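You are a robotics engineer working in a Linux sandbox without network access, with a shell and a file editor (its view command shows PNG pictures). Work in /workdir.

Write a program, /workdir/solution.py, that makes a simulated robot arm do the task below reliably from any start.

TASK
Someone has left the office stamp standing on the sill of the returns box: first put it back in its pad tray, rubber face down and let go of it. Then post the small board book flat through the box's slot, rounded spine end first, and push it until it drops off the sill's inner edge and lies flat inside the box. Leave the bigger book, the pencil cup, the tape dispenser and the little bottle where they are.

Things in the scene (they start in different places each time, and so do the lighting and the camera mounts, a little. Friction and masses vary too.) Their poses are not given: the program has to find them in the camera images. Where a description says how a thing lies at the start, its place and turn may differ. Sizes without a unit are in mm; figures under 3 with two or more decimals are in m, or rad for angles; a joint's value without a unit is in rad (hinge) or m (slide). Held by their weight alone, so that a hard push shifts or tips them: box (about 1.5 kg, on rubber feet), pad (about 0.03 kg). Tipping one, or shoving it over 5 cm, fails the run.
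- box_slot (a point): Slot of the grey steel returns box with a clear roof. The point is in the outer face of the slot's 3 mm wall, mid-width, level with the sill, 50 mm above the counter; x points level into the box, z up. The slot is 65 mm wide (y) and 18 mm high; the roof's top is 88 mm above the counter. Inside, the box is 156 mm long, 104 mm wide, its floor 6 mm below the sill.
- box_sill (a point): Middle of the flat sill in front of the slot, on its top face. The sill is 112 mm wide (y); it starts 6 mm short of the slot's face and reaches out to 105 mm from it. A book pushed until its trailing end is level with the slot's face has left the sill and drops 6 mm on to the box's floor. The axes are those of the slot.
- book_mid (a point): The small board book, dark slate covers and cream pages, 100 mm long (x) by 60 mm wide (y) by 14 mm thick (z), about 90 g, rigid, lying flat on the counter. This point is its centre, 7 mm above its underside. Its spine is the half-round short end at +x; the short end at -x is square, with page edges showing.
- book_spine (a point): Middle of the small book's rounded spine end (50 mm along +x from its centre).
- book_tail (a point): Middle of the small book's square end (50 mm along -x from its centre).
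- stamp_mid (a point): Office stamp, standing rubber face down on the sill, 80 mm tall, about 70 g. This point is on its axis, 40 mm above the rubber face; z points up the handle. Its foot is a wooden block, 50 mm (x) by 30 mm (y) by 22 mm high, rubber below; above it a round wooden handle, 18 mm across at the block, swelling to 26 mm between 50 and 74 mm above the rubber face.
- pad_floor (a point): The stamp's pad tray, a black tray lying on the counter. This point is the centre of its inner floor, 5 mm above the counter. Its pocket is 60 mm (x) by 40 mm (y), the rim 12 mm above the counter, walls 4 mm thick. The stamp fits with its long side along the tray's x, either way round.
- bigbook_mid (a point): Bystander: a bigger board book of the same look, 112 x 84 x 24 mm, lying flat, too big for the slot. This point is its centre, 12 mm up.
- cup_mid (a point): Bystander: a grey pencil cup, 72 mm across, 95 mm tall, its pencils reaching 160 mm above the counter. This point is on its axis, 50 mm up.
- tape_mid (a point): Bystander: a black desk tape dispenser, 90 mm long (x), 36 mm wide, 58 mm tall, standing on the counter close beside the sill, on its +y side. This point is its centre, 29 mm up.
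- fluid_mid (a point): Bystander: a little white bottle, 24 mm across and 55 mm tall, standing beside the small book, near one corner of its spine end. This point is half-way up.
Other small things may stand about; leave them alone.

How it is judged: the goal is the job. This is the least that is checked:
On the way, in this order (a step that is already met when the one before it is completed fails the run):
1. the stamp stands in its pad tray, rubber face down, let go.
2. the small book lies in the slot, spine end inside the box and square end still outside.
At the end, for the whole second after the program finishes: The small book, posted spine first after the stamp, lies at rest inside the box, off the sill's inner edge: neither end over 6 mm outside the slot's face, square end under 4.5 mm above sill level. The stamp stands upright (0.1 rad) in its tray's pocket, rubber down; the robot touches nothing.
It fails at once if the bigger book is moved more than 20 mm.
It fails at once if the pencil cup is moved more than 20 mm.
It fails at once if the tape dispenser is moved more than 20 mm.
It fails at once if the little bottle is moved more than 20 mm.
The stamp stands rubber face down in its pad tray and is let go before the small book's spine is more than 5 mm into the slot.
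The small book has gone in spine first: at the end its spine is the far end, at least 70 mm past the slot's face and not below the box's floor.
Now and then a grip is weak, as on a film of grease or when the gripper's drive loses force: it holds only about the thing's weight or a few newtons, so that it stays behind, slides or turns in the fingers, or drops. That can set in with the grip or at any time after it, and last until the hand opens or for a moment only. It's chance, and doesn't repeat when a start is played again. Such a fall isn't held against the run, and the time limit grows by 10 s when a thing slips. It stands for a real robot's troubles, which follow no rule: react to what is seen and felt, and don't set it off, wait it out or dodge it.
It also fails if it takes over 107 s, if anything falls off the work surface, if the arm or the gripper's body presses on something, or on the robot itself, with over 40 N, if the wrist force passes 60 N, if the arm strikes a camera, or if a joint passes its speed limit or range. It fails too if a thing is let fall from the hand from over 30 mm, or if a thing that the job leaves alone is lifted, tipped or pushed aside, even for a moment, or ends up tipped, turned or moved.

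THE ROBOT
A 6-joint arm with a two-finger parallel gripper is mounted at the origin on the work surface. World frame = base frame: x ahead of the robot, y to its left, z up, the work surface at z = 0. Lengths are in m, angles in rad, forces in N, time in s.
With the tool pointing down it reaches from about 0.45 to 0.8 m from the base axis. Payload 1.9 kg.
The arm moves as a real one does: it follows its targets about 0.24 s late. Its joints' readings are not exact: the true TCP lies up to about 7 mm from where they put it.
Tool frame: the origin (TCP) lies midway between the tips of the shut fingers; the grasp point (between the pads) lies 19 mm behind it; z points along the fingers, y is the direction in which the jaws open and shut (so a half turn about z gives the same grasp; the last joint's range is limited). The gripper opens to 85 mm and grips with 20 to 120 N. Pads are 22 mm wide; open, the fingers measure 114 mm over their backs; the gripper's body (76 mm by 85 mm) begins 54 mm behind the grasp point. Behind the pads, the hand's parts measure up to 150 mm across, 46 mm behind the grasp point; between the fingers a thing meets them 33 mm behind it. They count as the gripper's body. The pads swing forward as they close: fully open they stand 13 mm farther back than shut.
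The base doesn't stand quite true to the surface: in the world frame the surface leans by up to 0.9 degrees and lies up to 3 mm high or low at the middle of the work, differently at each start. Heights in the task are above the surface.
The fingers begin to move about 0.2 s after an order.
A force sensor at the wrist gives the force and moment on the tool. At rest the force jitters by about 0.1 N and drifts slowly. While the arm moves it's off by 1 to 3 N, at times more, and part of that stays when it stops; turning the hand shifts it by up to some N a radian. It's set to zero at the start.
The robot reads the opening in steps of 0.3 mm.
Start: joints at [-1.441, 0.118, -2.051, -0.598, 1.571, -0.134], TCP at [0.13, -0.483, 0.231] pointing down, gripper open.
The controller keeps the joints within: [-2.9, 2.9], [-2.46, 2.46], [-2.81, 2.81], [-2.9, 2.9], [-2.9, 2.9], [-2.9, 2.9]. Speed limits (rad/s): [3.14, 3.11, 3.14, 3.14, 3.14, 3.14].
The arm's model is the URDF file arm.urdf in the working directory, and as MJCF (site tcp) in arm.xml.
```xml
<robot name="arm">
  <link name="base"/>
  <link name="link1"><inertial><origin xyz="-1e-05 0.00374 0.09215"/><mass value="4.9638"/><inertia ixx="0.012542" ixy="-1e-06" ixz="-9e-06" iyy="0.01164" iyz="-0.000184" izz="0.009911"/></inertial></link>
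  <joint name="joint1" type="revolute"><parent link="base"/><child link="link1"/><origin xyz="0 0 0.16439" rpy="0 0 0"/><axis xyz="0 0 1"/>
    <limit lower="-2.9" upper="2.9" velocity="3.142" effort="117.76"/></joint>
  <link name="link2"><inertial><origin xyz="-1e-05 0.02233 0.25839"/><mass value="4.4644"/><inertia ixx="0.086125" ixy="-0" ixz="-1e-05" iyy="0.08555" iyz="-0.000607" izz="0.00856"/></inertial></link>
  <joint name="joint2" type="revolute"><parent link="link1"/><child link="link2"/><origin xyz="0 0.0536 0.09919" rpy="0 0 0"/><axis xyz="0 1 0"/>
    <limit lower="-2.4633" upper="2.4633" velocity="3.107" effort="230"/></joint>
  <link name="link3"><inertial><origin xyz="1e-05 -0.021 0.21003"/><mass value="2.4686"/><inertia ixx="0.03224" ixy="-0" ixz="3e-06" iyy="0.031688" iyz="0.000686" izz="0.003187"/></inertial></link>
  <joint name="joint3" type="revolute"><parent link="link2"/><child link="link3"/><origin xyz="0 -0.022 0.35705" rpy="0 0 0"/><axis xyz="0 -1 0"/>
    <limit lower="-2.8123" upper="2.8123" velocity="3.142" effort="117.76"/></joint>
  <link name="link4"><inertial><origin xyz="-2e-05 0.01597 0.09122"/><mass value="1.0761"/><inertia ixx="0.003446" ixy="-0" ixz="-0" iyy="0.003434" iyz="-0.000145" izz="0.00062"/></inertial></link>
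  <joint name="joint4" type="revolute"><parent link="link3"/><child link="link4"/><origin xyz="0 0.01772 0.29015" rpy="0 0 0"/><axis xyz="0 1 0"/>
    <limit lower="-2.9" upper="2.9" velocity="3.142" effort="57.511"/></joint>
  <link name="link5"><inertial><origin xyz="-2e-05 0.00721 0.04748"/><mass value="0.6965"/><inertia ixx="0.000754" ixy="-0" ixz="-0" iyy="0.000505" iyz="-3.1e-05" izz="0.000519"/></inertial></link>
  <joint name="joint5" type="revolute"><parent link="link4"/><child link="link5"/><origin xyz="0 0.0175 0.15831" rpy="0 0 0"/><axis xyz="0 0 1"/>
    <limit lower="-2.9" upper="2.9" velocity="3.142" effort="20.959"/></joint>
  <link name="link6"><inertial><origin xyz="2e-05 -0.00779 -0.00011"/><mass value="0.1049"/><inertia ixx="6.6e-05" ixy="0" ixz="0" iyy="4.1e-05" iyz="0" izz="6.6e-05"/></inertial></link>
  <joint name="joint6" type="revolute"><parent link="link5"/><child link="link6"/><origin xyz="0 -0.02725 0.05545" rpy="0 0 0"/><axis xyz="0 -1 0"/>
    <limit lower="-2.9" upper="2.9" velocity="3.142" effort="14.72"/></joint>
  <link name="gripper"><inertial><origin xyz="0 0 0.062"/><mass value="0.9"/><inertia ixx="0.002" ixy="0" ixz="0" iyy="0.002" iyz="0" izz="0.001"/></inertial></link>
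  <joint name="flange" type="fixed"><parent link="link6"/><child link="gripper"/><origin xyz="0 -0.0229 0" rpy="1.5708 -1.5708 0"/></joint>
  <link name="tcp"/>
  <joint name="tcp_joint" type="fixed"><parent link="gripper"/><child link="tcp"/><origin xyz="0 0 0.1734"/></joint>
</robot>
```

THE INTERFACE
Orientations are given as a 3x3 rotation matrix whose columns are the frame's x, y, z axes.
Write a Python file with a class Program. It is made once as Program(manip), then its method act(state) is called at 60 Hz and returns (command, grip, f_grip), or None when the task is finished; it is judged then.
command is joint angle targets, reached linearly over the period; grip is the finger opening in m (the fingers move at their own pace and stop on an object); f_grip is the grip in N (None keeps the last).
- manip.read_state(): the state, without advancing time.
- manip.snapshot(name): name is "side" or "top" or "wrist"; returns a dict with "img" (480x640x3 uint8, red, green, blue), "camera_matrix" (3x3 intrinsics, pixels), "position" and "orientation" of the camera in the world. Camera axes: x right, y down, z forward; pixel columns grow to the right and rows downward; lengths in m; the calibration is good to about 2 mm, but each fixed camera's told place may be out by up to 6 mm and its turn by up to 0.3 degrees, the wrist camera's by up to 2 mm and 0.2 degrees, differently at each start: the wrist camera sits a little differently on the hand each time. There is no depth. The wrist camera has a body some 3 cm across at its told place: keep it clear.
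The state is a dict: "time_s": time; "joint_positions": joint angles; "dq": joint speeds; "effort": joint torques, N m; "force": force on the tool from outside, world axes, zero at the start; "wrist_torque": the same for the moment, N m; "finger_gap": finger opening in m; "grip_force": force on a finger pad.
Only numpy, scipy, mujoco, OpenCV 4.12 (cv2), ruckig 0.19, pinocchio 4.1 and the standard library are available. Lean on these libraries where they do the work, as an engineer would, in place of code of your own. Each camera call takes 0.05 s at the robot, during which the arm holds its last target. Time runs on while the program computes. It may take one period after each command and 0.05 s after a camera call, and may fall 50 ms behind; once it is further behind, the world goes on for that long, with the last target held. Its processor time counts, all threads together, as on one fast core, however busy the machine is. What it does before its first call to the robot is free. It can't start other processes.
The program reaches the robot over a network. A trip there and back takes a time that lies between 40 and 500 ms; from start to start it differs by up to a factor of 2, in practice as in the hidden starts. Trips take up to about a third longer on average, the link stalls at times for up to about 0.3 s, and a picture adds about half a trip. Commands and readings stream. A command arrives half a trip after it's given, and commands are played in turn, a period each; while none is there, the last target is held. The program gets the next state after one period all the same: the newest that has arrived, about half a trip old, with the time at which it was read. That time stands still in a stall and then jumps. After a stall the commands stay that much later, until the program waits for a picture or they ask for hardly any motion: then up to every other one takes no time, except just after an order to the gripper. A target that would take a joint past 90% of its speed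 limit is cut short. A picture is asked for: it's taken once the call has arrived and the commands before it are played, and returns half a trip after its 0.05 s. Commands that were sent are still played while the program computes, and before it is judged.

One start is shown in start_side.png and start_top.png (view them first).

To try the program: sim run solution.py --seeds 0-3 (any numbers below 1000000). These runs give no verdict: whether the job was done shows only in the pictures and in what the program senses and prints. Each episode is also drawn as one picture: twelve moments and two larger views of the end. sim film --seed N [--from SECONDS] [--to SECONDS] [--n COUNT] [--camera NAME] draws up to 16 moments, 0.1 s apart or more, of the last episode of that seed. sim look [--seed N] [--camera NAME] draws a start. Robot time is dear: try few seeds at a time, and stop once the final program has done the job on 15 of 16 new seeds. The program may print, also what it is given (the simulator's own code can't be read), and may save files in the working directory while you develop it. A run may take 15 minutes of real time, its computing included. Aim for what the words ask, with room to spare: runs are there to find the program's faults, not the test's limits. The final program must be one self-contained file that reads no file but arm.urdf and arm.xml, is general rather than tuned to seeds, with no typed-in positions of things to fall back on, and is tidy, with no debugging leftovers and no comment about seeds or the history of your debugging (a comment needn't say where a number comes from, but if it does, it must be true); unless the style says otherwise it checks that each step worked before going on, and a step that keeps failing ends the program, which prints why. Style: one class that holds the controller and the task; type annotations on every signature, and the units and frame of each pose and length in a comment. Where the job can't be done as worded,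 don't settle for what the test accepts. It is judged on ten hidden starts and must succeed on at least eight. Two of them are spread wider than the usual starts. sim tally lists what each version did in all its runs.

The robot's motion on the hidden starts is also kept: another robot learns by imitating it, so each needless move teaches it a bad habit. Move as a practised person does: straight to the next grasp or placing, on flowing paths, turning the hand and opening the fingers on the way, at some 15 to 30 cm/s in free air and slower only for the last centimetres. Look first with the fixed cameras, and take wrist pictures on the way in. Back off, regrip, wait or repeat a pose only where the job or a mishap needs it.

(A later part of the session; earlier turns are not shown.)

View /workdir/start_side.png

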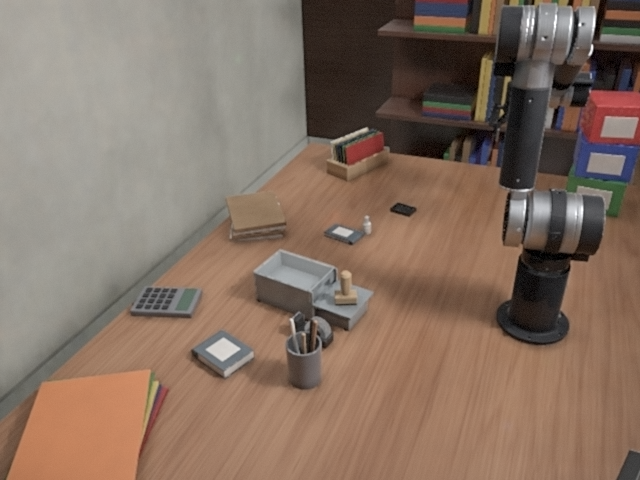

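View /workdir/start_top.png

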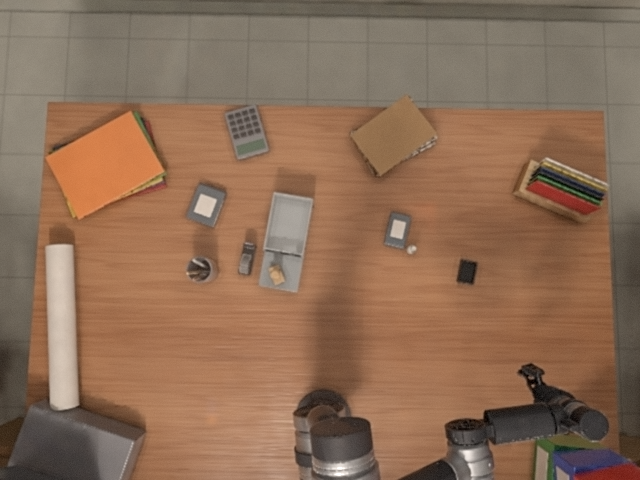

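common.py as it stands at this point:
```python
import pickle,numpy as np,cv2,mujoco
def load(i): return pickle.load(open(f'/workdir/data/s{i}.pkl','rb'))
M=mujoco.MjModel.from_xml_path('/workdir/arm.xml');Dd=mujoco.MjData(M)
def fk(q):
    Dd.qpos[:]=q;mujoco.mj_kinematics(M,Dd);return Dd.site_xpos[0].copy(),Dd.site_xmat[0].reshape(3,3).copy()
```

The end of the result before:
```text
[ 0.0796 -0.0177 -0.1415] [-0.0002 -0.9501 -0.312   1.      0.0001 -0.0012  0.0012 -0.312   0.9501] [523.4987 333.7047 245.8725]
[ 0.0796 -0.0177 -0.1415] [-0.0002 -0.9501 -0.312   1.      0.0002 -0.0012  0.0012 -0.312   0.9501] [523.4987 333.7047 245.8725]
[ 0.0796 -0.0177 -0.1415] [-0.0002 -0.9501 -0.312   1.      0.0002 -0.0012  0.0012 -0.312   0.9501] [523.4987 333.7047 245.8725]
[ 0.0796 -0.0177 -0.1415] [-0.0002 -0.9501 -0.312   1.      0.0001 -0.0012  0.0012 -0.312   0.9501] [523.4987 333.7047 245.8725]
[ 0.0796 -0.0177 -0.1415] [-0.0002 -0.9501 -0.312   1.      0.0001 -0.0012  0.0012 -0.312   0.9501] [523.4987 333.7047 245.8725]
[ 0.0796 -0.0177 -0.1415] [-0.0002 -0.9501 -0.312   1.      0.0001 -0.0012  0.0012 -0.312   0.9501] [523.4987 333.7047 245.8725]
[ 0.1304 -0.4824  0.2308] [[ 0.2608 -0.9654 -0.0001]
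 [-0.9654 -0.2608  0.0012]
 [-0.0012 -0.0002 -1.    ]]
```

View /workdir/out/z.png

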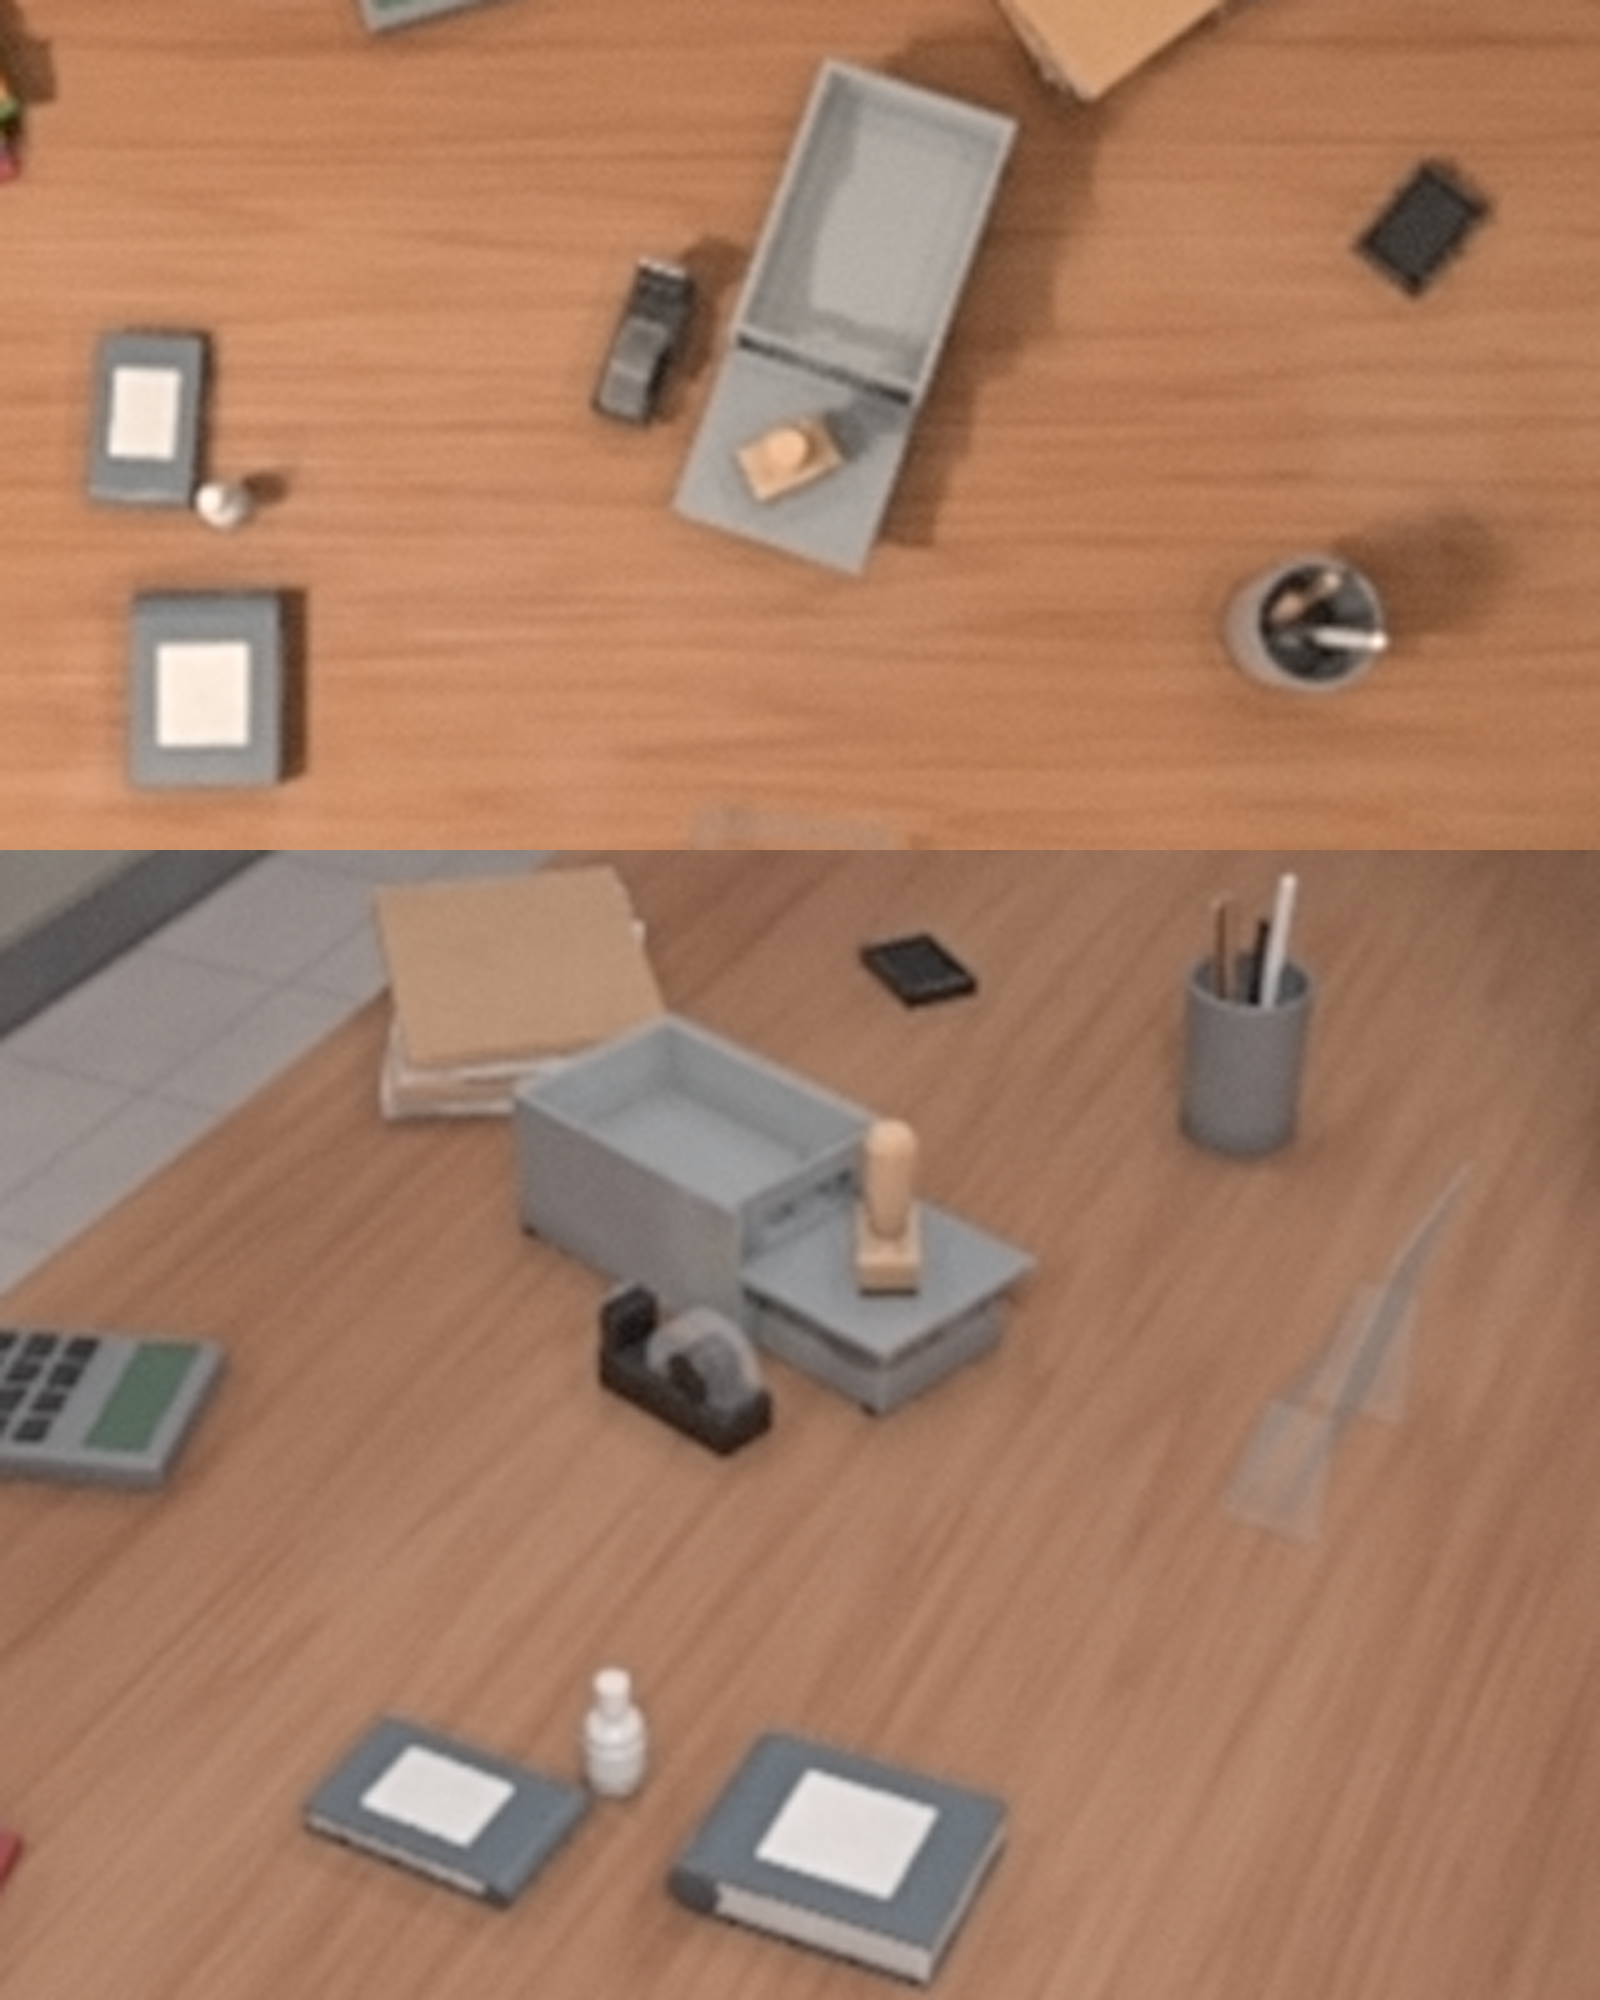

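```bash
cd /workdir; cat > t1.py <<'E'
from common import *
def rect(v,z,res=0.002):
    xs=np.arange(0.95,0.15,-res);ys=np.arange(0.65,-0.65,-res)
    P=np.stack(np.broadcast_arrays(xs[:,None],ys[None],z),-1)
    c=(P-v['position'])@v['orientation']@v['camera_matrix'].T
    return cv2.remap(v['img'],(c[...,0]/c[...,2]).astype('f4'),(c[...,1]/c[...,2]).astype('f4'),cv2.INTER_LINEAR)
o=[]
for i in (0,3,5,7,11,12,13,14,15):
    r=rect(load(i)['top'],0.014).astype('f4')
    ch=(r[...,0]-r[...,2])/(r.sum(2)+30)
    o.append(np.clip((ch+0.05)*255/0.35,0,255).astype('u1'))
cv2.imwrite('out/z.png',np.vstack([np.hstack(o[i:i+3]) for i in (0,3,6)]))
E
python t1.py
```

View /workdir/out/z.png

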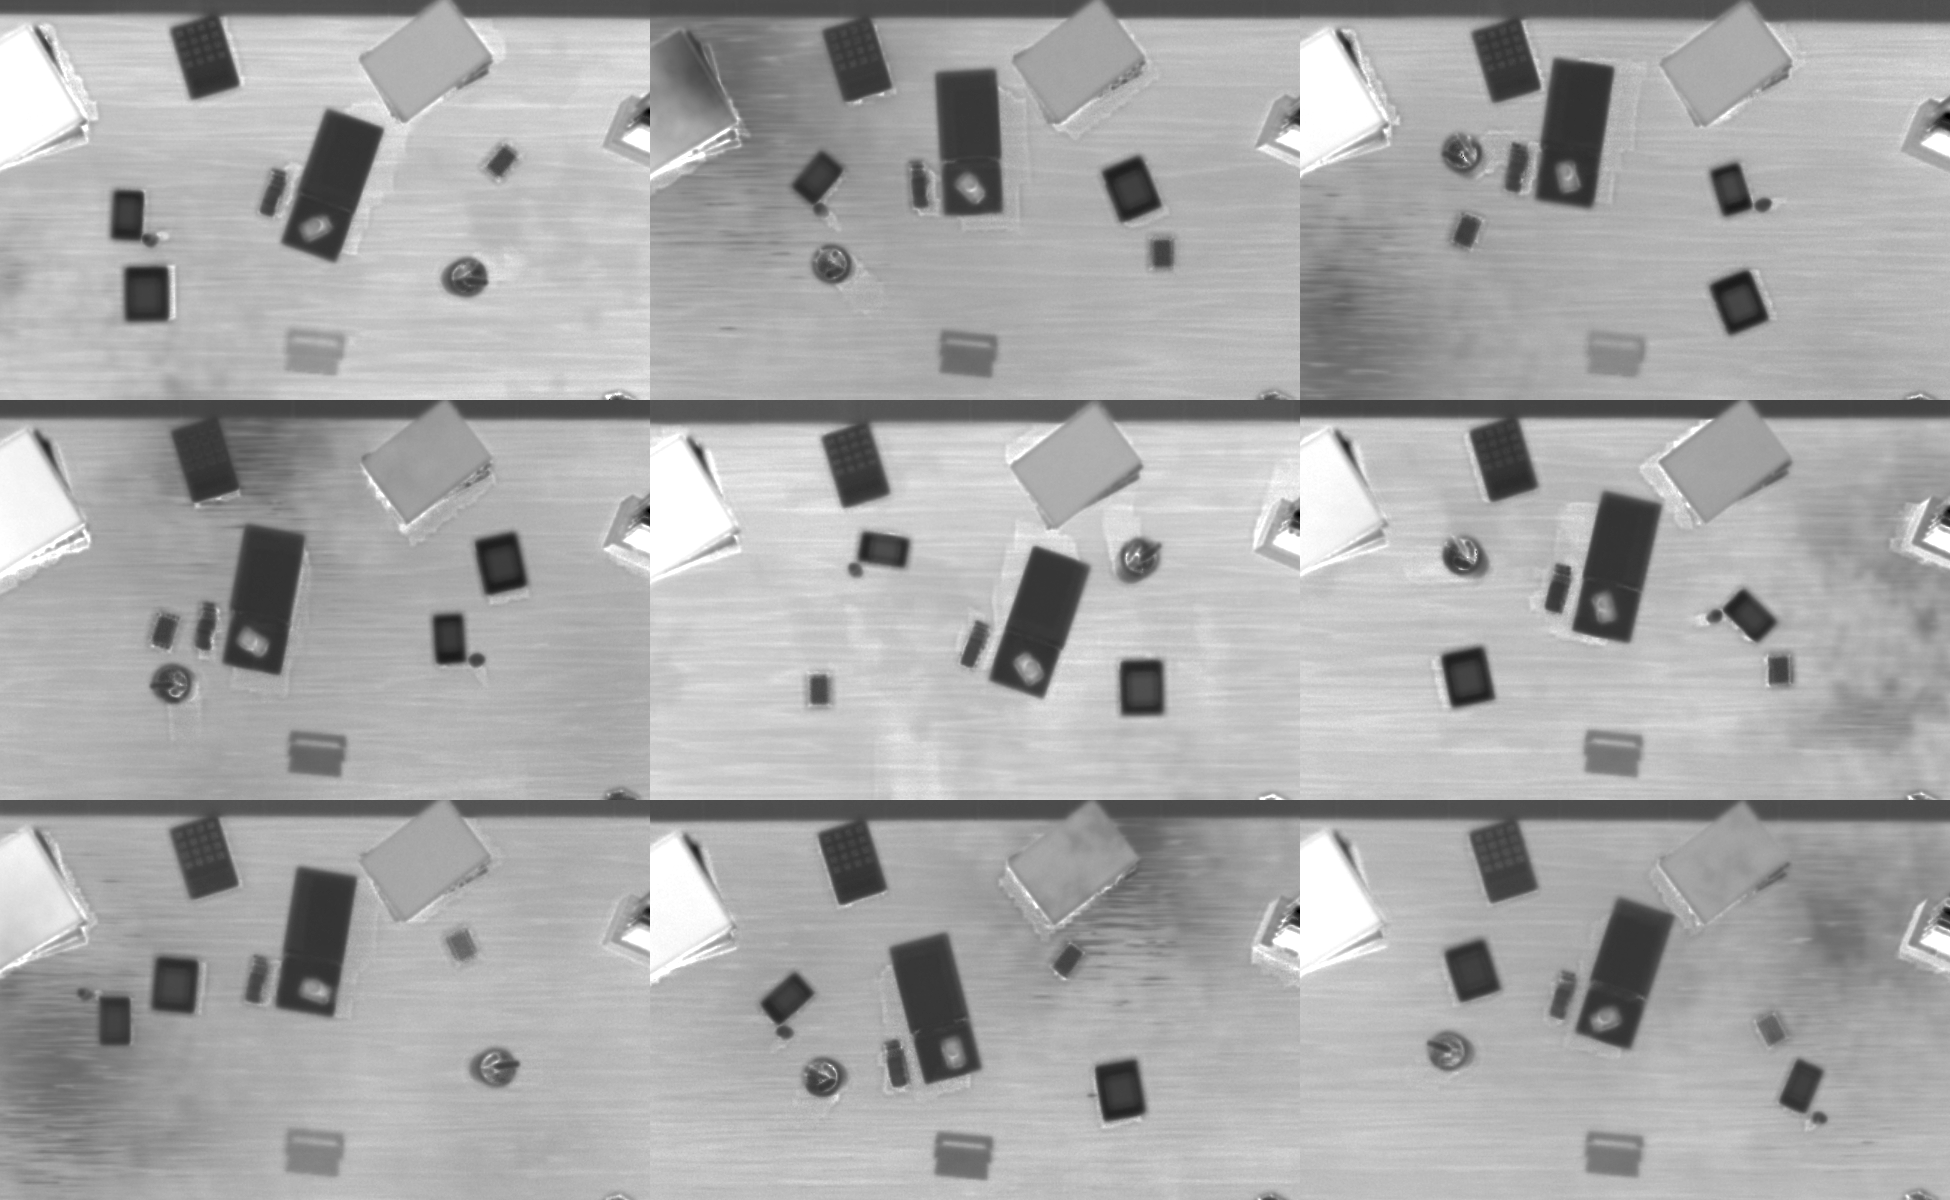

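```bash
cd /workdir; cat > explore.py <<'E'
import numpy as np, pickle, mujoco
from scipy.spatial.transform import Rotation as Ro
class Program:
    def __init__(s, m):
        s.M=mujoco.MjModel.from_xml_path('arm.xml');s.D=mujoco.MjData(s.M)
        s.m=m; s.st=m.read_state(); s.q=s.st['joint_positions'].copy(); s.g=0.085
        p,R=s.fk(s.q); s.x=np.r_[p,np.arctan2(R[1,0],R[0,0]),0]
        s.log=[];s.pics=[];s.gen=s.task()
    def fk(s,q):
        s.D.qpos[:]=q;mujoco.mj_kinematics(s.M,s.D);mujoco.mj_comPos(s.M,s.D);return s.D.site_xpos[0].copy(),s.D.site_xmat[0].reshape(3,3).copy()
    def ik(s,x):
        R=Ro.from_euler('ZY',[x[3],-x[4]]).as_matrix()@np.diag([1,-1,-1]);q=s.q.copy();J=np.zeros((6,6))
        for _ in range(3):
            p,Q=s.fk(q);mujoco.mj_jacSite(s.M,s.D,J[:3],J[3:],0)
            q+=np.linalg.solve(J,np.r_[x[:3]-p,Ro.from_matrix(R@Q.T).as_rotvec()])
        return q
    def mv(s,x,T):
        a=s.x.copy();x=np.array(x,float);n=int(T*60)
        for i in range(1,n+1):
            u=i/n;s.x=a+(x-a)*(u**3*(10-15*u+6*u*u));s.q=s.ik(s.x);yield
    def w(s,T):
        for _ in range(int(T*60)): yield
    def pic(s,name,cam='wrist'):
        v=s.m.snapshot(cam);v['name']=name;v['st']=s.m.read_state();v['x']=s.x.copy();s.pics.append(v)
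    def task(s):
        yield from s.mv([0.45,-0.25,0.25,-0.7,0],1.6)
        yield from s.mv([0.488,0.017,0.19,-0.37,0],1.6); s.pic('stamp_moving')
        yield from s.w(0.6); s.pic('stamp')
        yield from s.mv([0.488,0.017,0.15,-0.37,0],0.6);yield from s.w(0.4); s.pic('stamp2');s.pic('side','side')
        s.g=0.06
        yield from s.mv([0.47,0.024,0.16,-0.37,0.26],0.8);yield from s.w(0.4); s.pic('tilt')
        s.g=0.026
        yield from s.mv([0.55,-0.1,0.2,-0.5,0],1.0)
        yield from s.mv([0.628,-0.352,0.09,-0.6,0],1.6);yield from s.w(0.4); s.pic('tray')
        s.g=0.0
        yield from s.mv([0.55,-0.1,0.2,-0.5,0],1.6); s.pic('closed')
        s.g=0.08
        yield from s.mv([0.522,0.394,0.2,1.8,0],2.2)
        yield from s.mv([0.522,0.394,0.10,3.1,0],1.3);yield from s.w(0.4); s.pic('book')
        yield from s.mv([0.532,0.394,0.06,3.1,0],.6);yield from s.w(0.4); s.pic('book2');s.pic('side','side');s.pic('top','top')
        pickle.dump((s.pics,s.log),open('data/ex0.pkl','wb'))
    def act(s, st):
        s.st=st
        try: next(s.gen)
        except StopIteration: return None
        s.log.append((st,s.q.copy(),s.g))
        return s.q,s.g,30.
E
sim run explore.py --seeds 0; python - <<'E'
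from common import *
P,L=pickle.load(open('data/ex0.pkl','rb'))
ims=[p['img'] for p in P]
for p in P: print(p['name'],p['position'].round(4),p['st']['time_s'],p['st']['finger_gap'])
ims+= [ims[0]*0]*(12-len(ims))
cv2.imwrite('out/z.png',np.vstack([np.hstack(ims[i:i+3]) for i in (0,3,6,9)])[...,::-1])
E
```

View /workdir/out/z.png

```text
seed 0: ran (19.31 s, 0.08 s of it while the program computed)
  peaks (forces smoothed over 0.04 s; joint_speed as a share of its limit): {'wrist_N': 0.98, 'joint_speed': 0.56}
seed 0 drawn, picture: /workdir/pics/film_17_0.png
1 run
stamp_moving [ 0.567  -0.0061  0.3352] 3.375 0.084992
stamp [0.5685 0.0047 0.3315] 4.2 0.084992
stamp2 [0.5687 0.0047 0.2924] 5.4167 0.084992
side [0.0285 1.0909 0.8506] 5.625 0.084992
tilt [0.5146 0.0257 0.3172] 7.05 0.060092
tray [ 0.7036 -0.3816  0.2321] 10.275 0.025896
closed [ 0.6317 -0.1344  0.3384] 12.0917 0.0
book [0.4422 0.3798 0.2423] 16.2167 0.080012
book2 [0.4513 0.3799 0.2023] 17.45 0.080012
side [0.0285 1.0909 0.8506] 17.6667 0.080012
top [ 0.3636 -0.0093  1.3691] 17.875 0.080012
```

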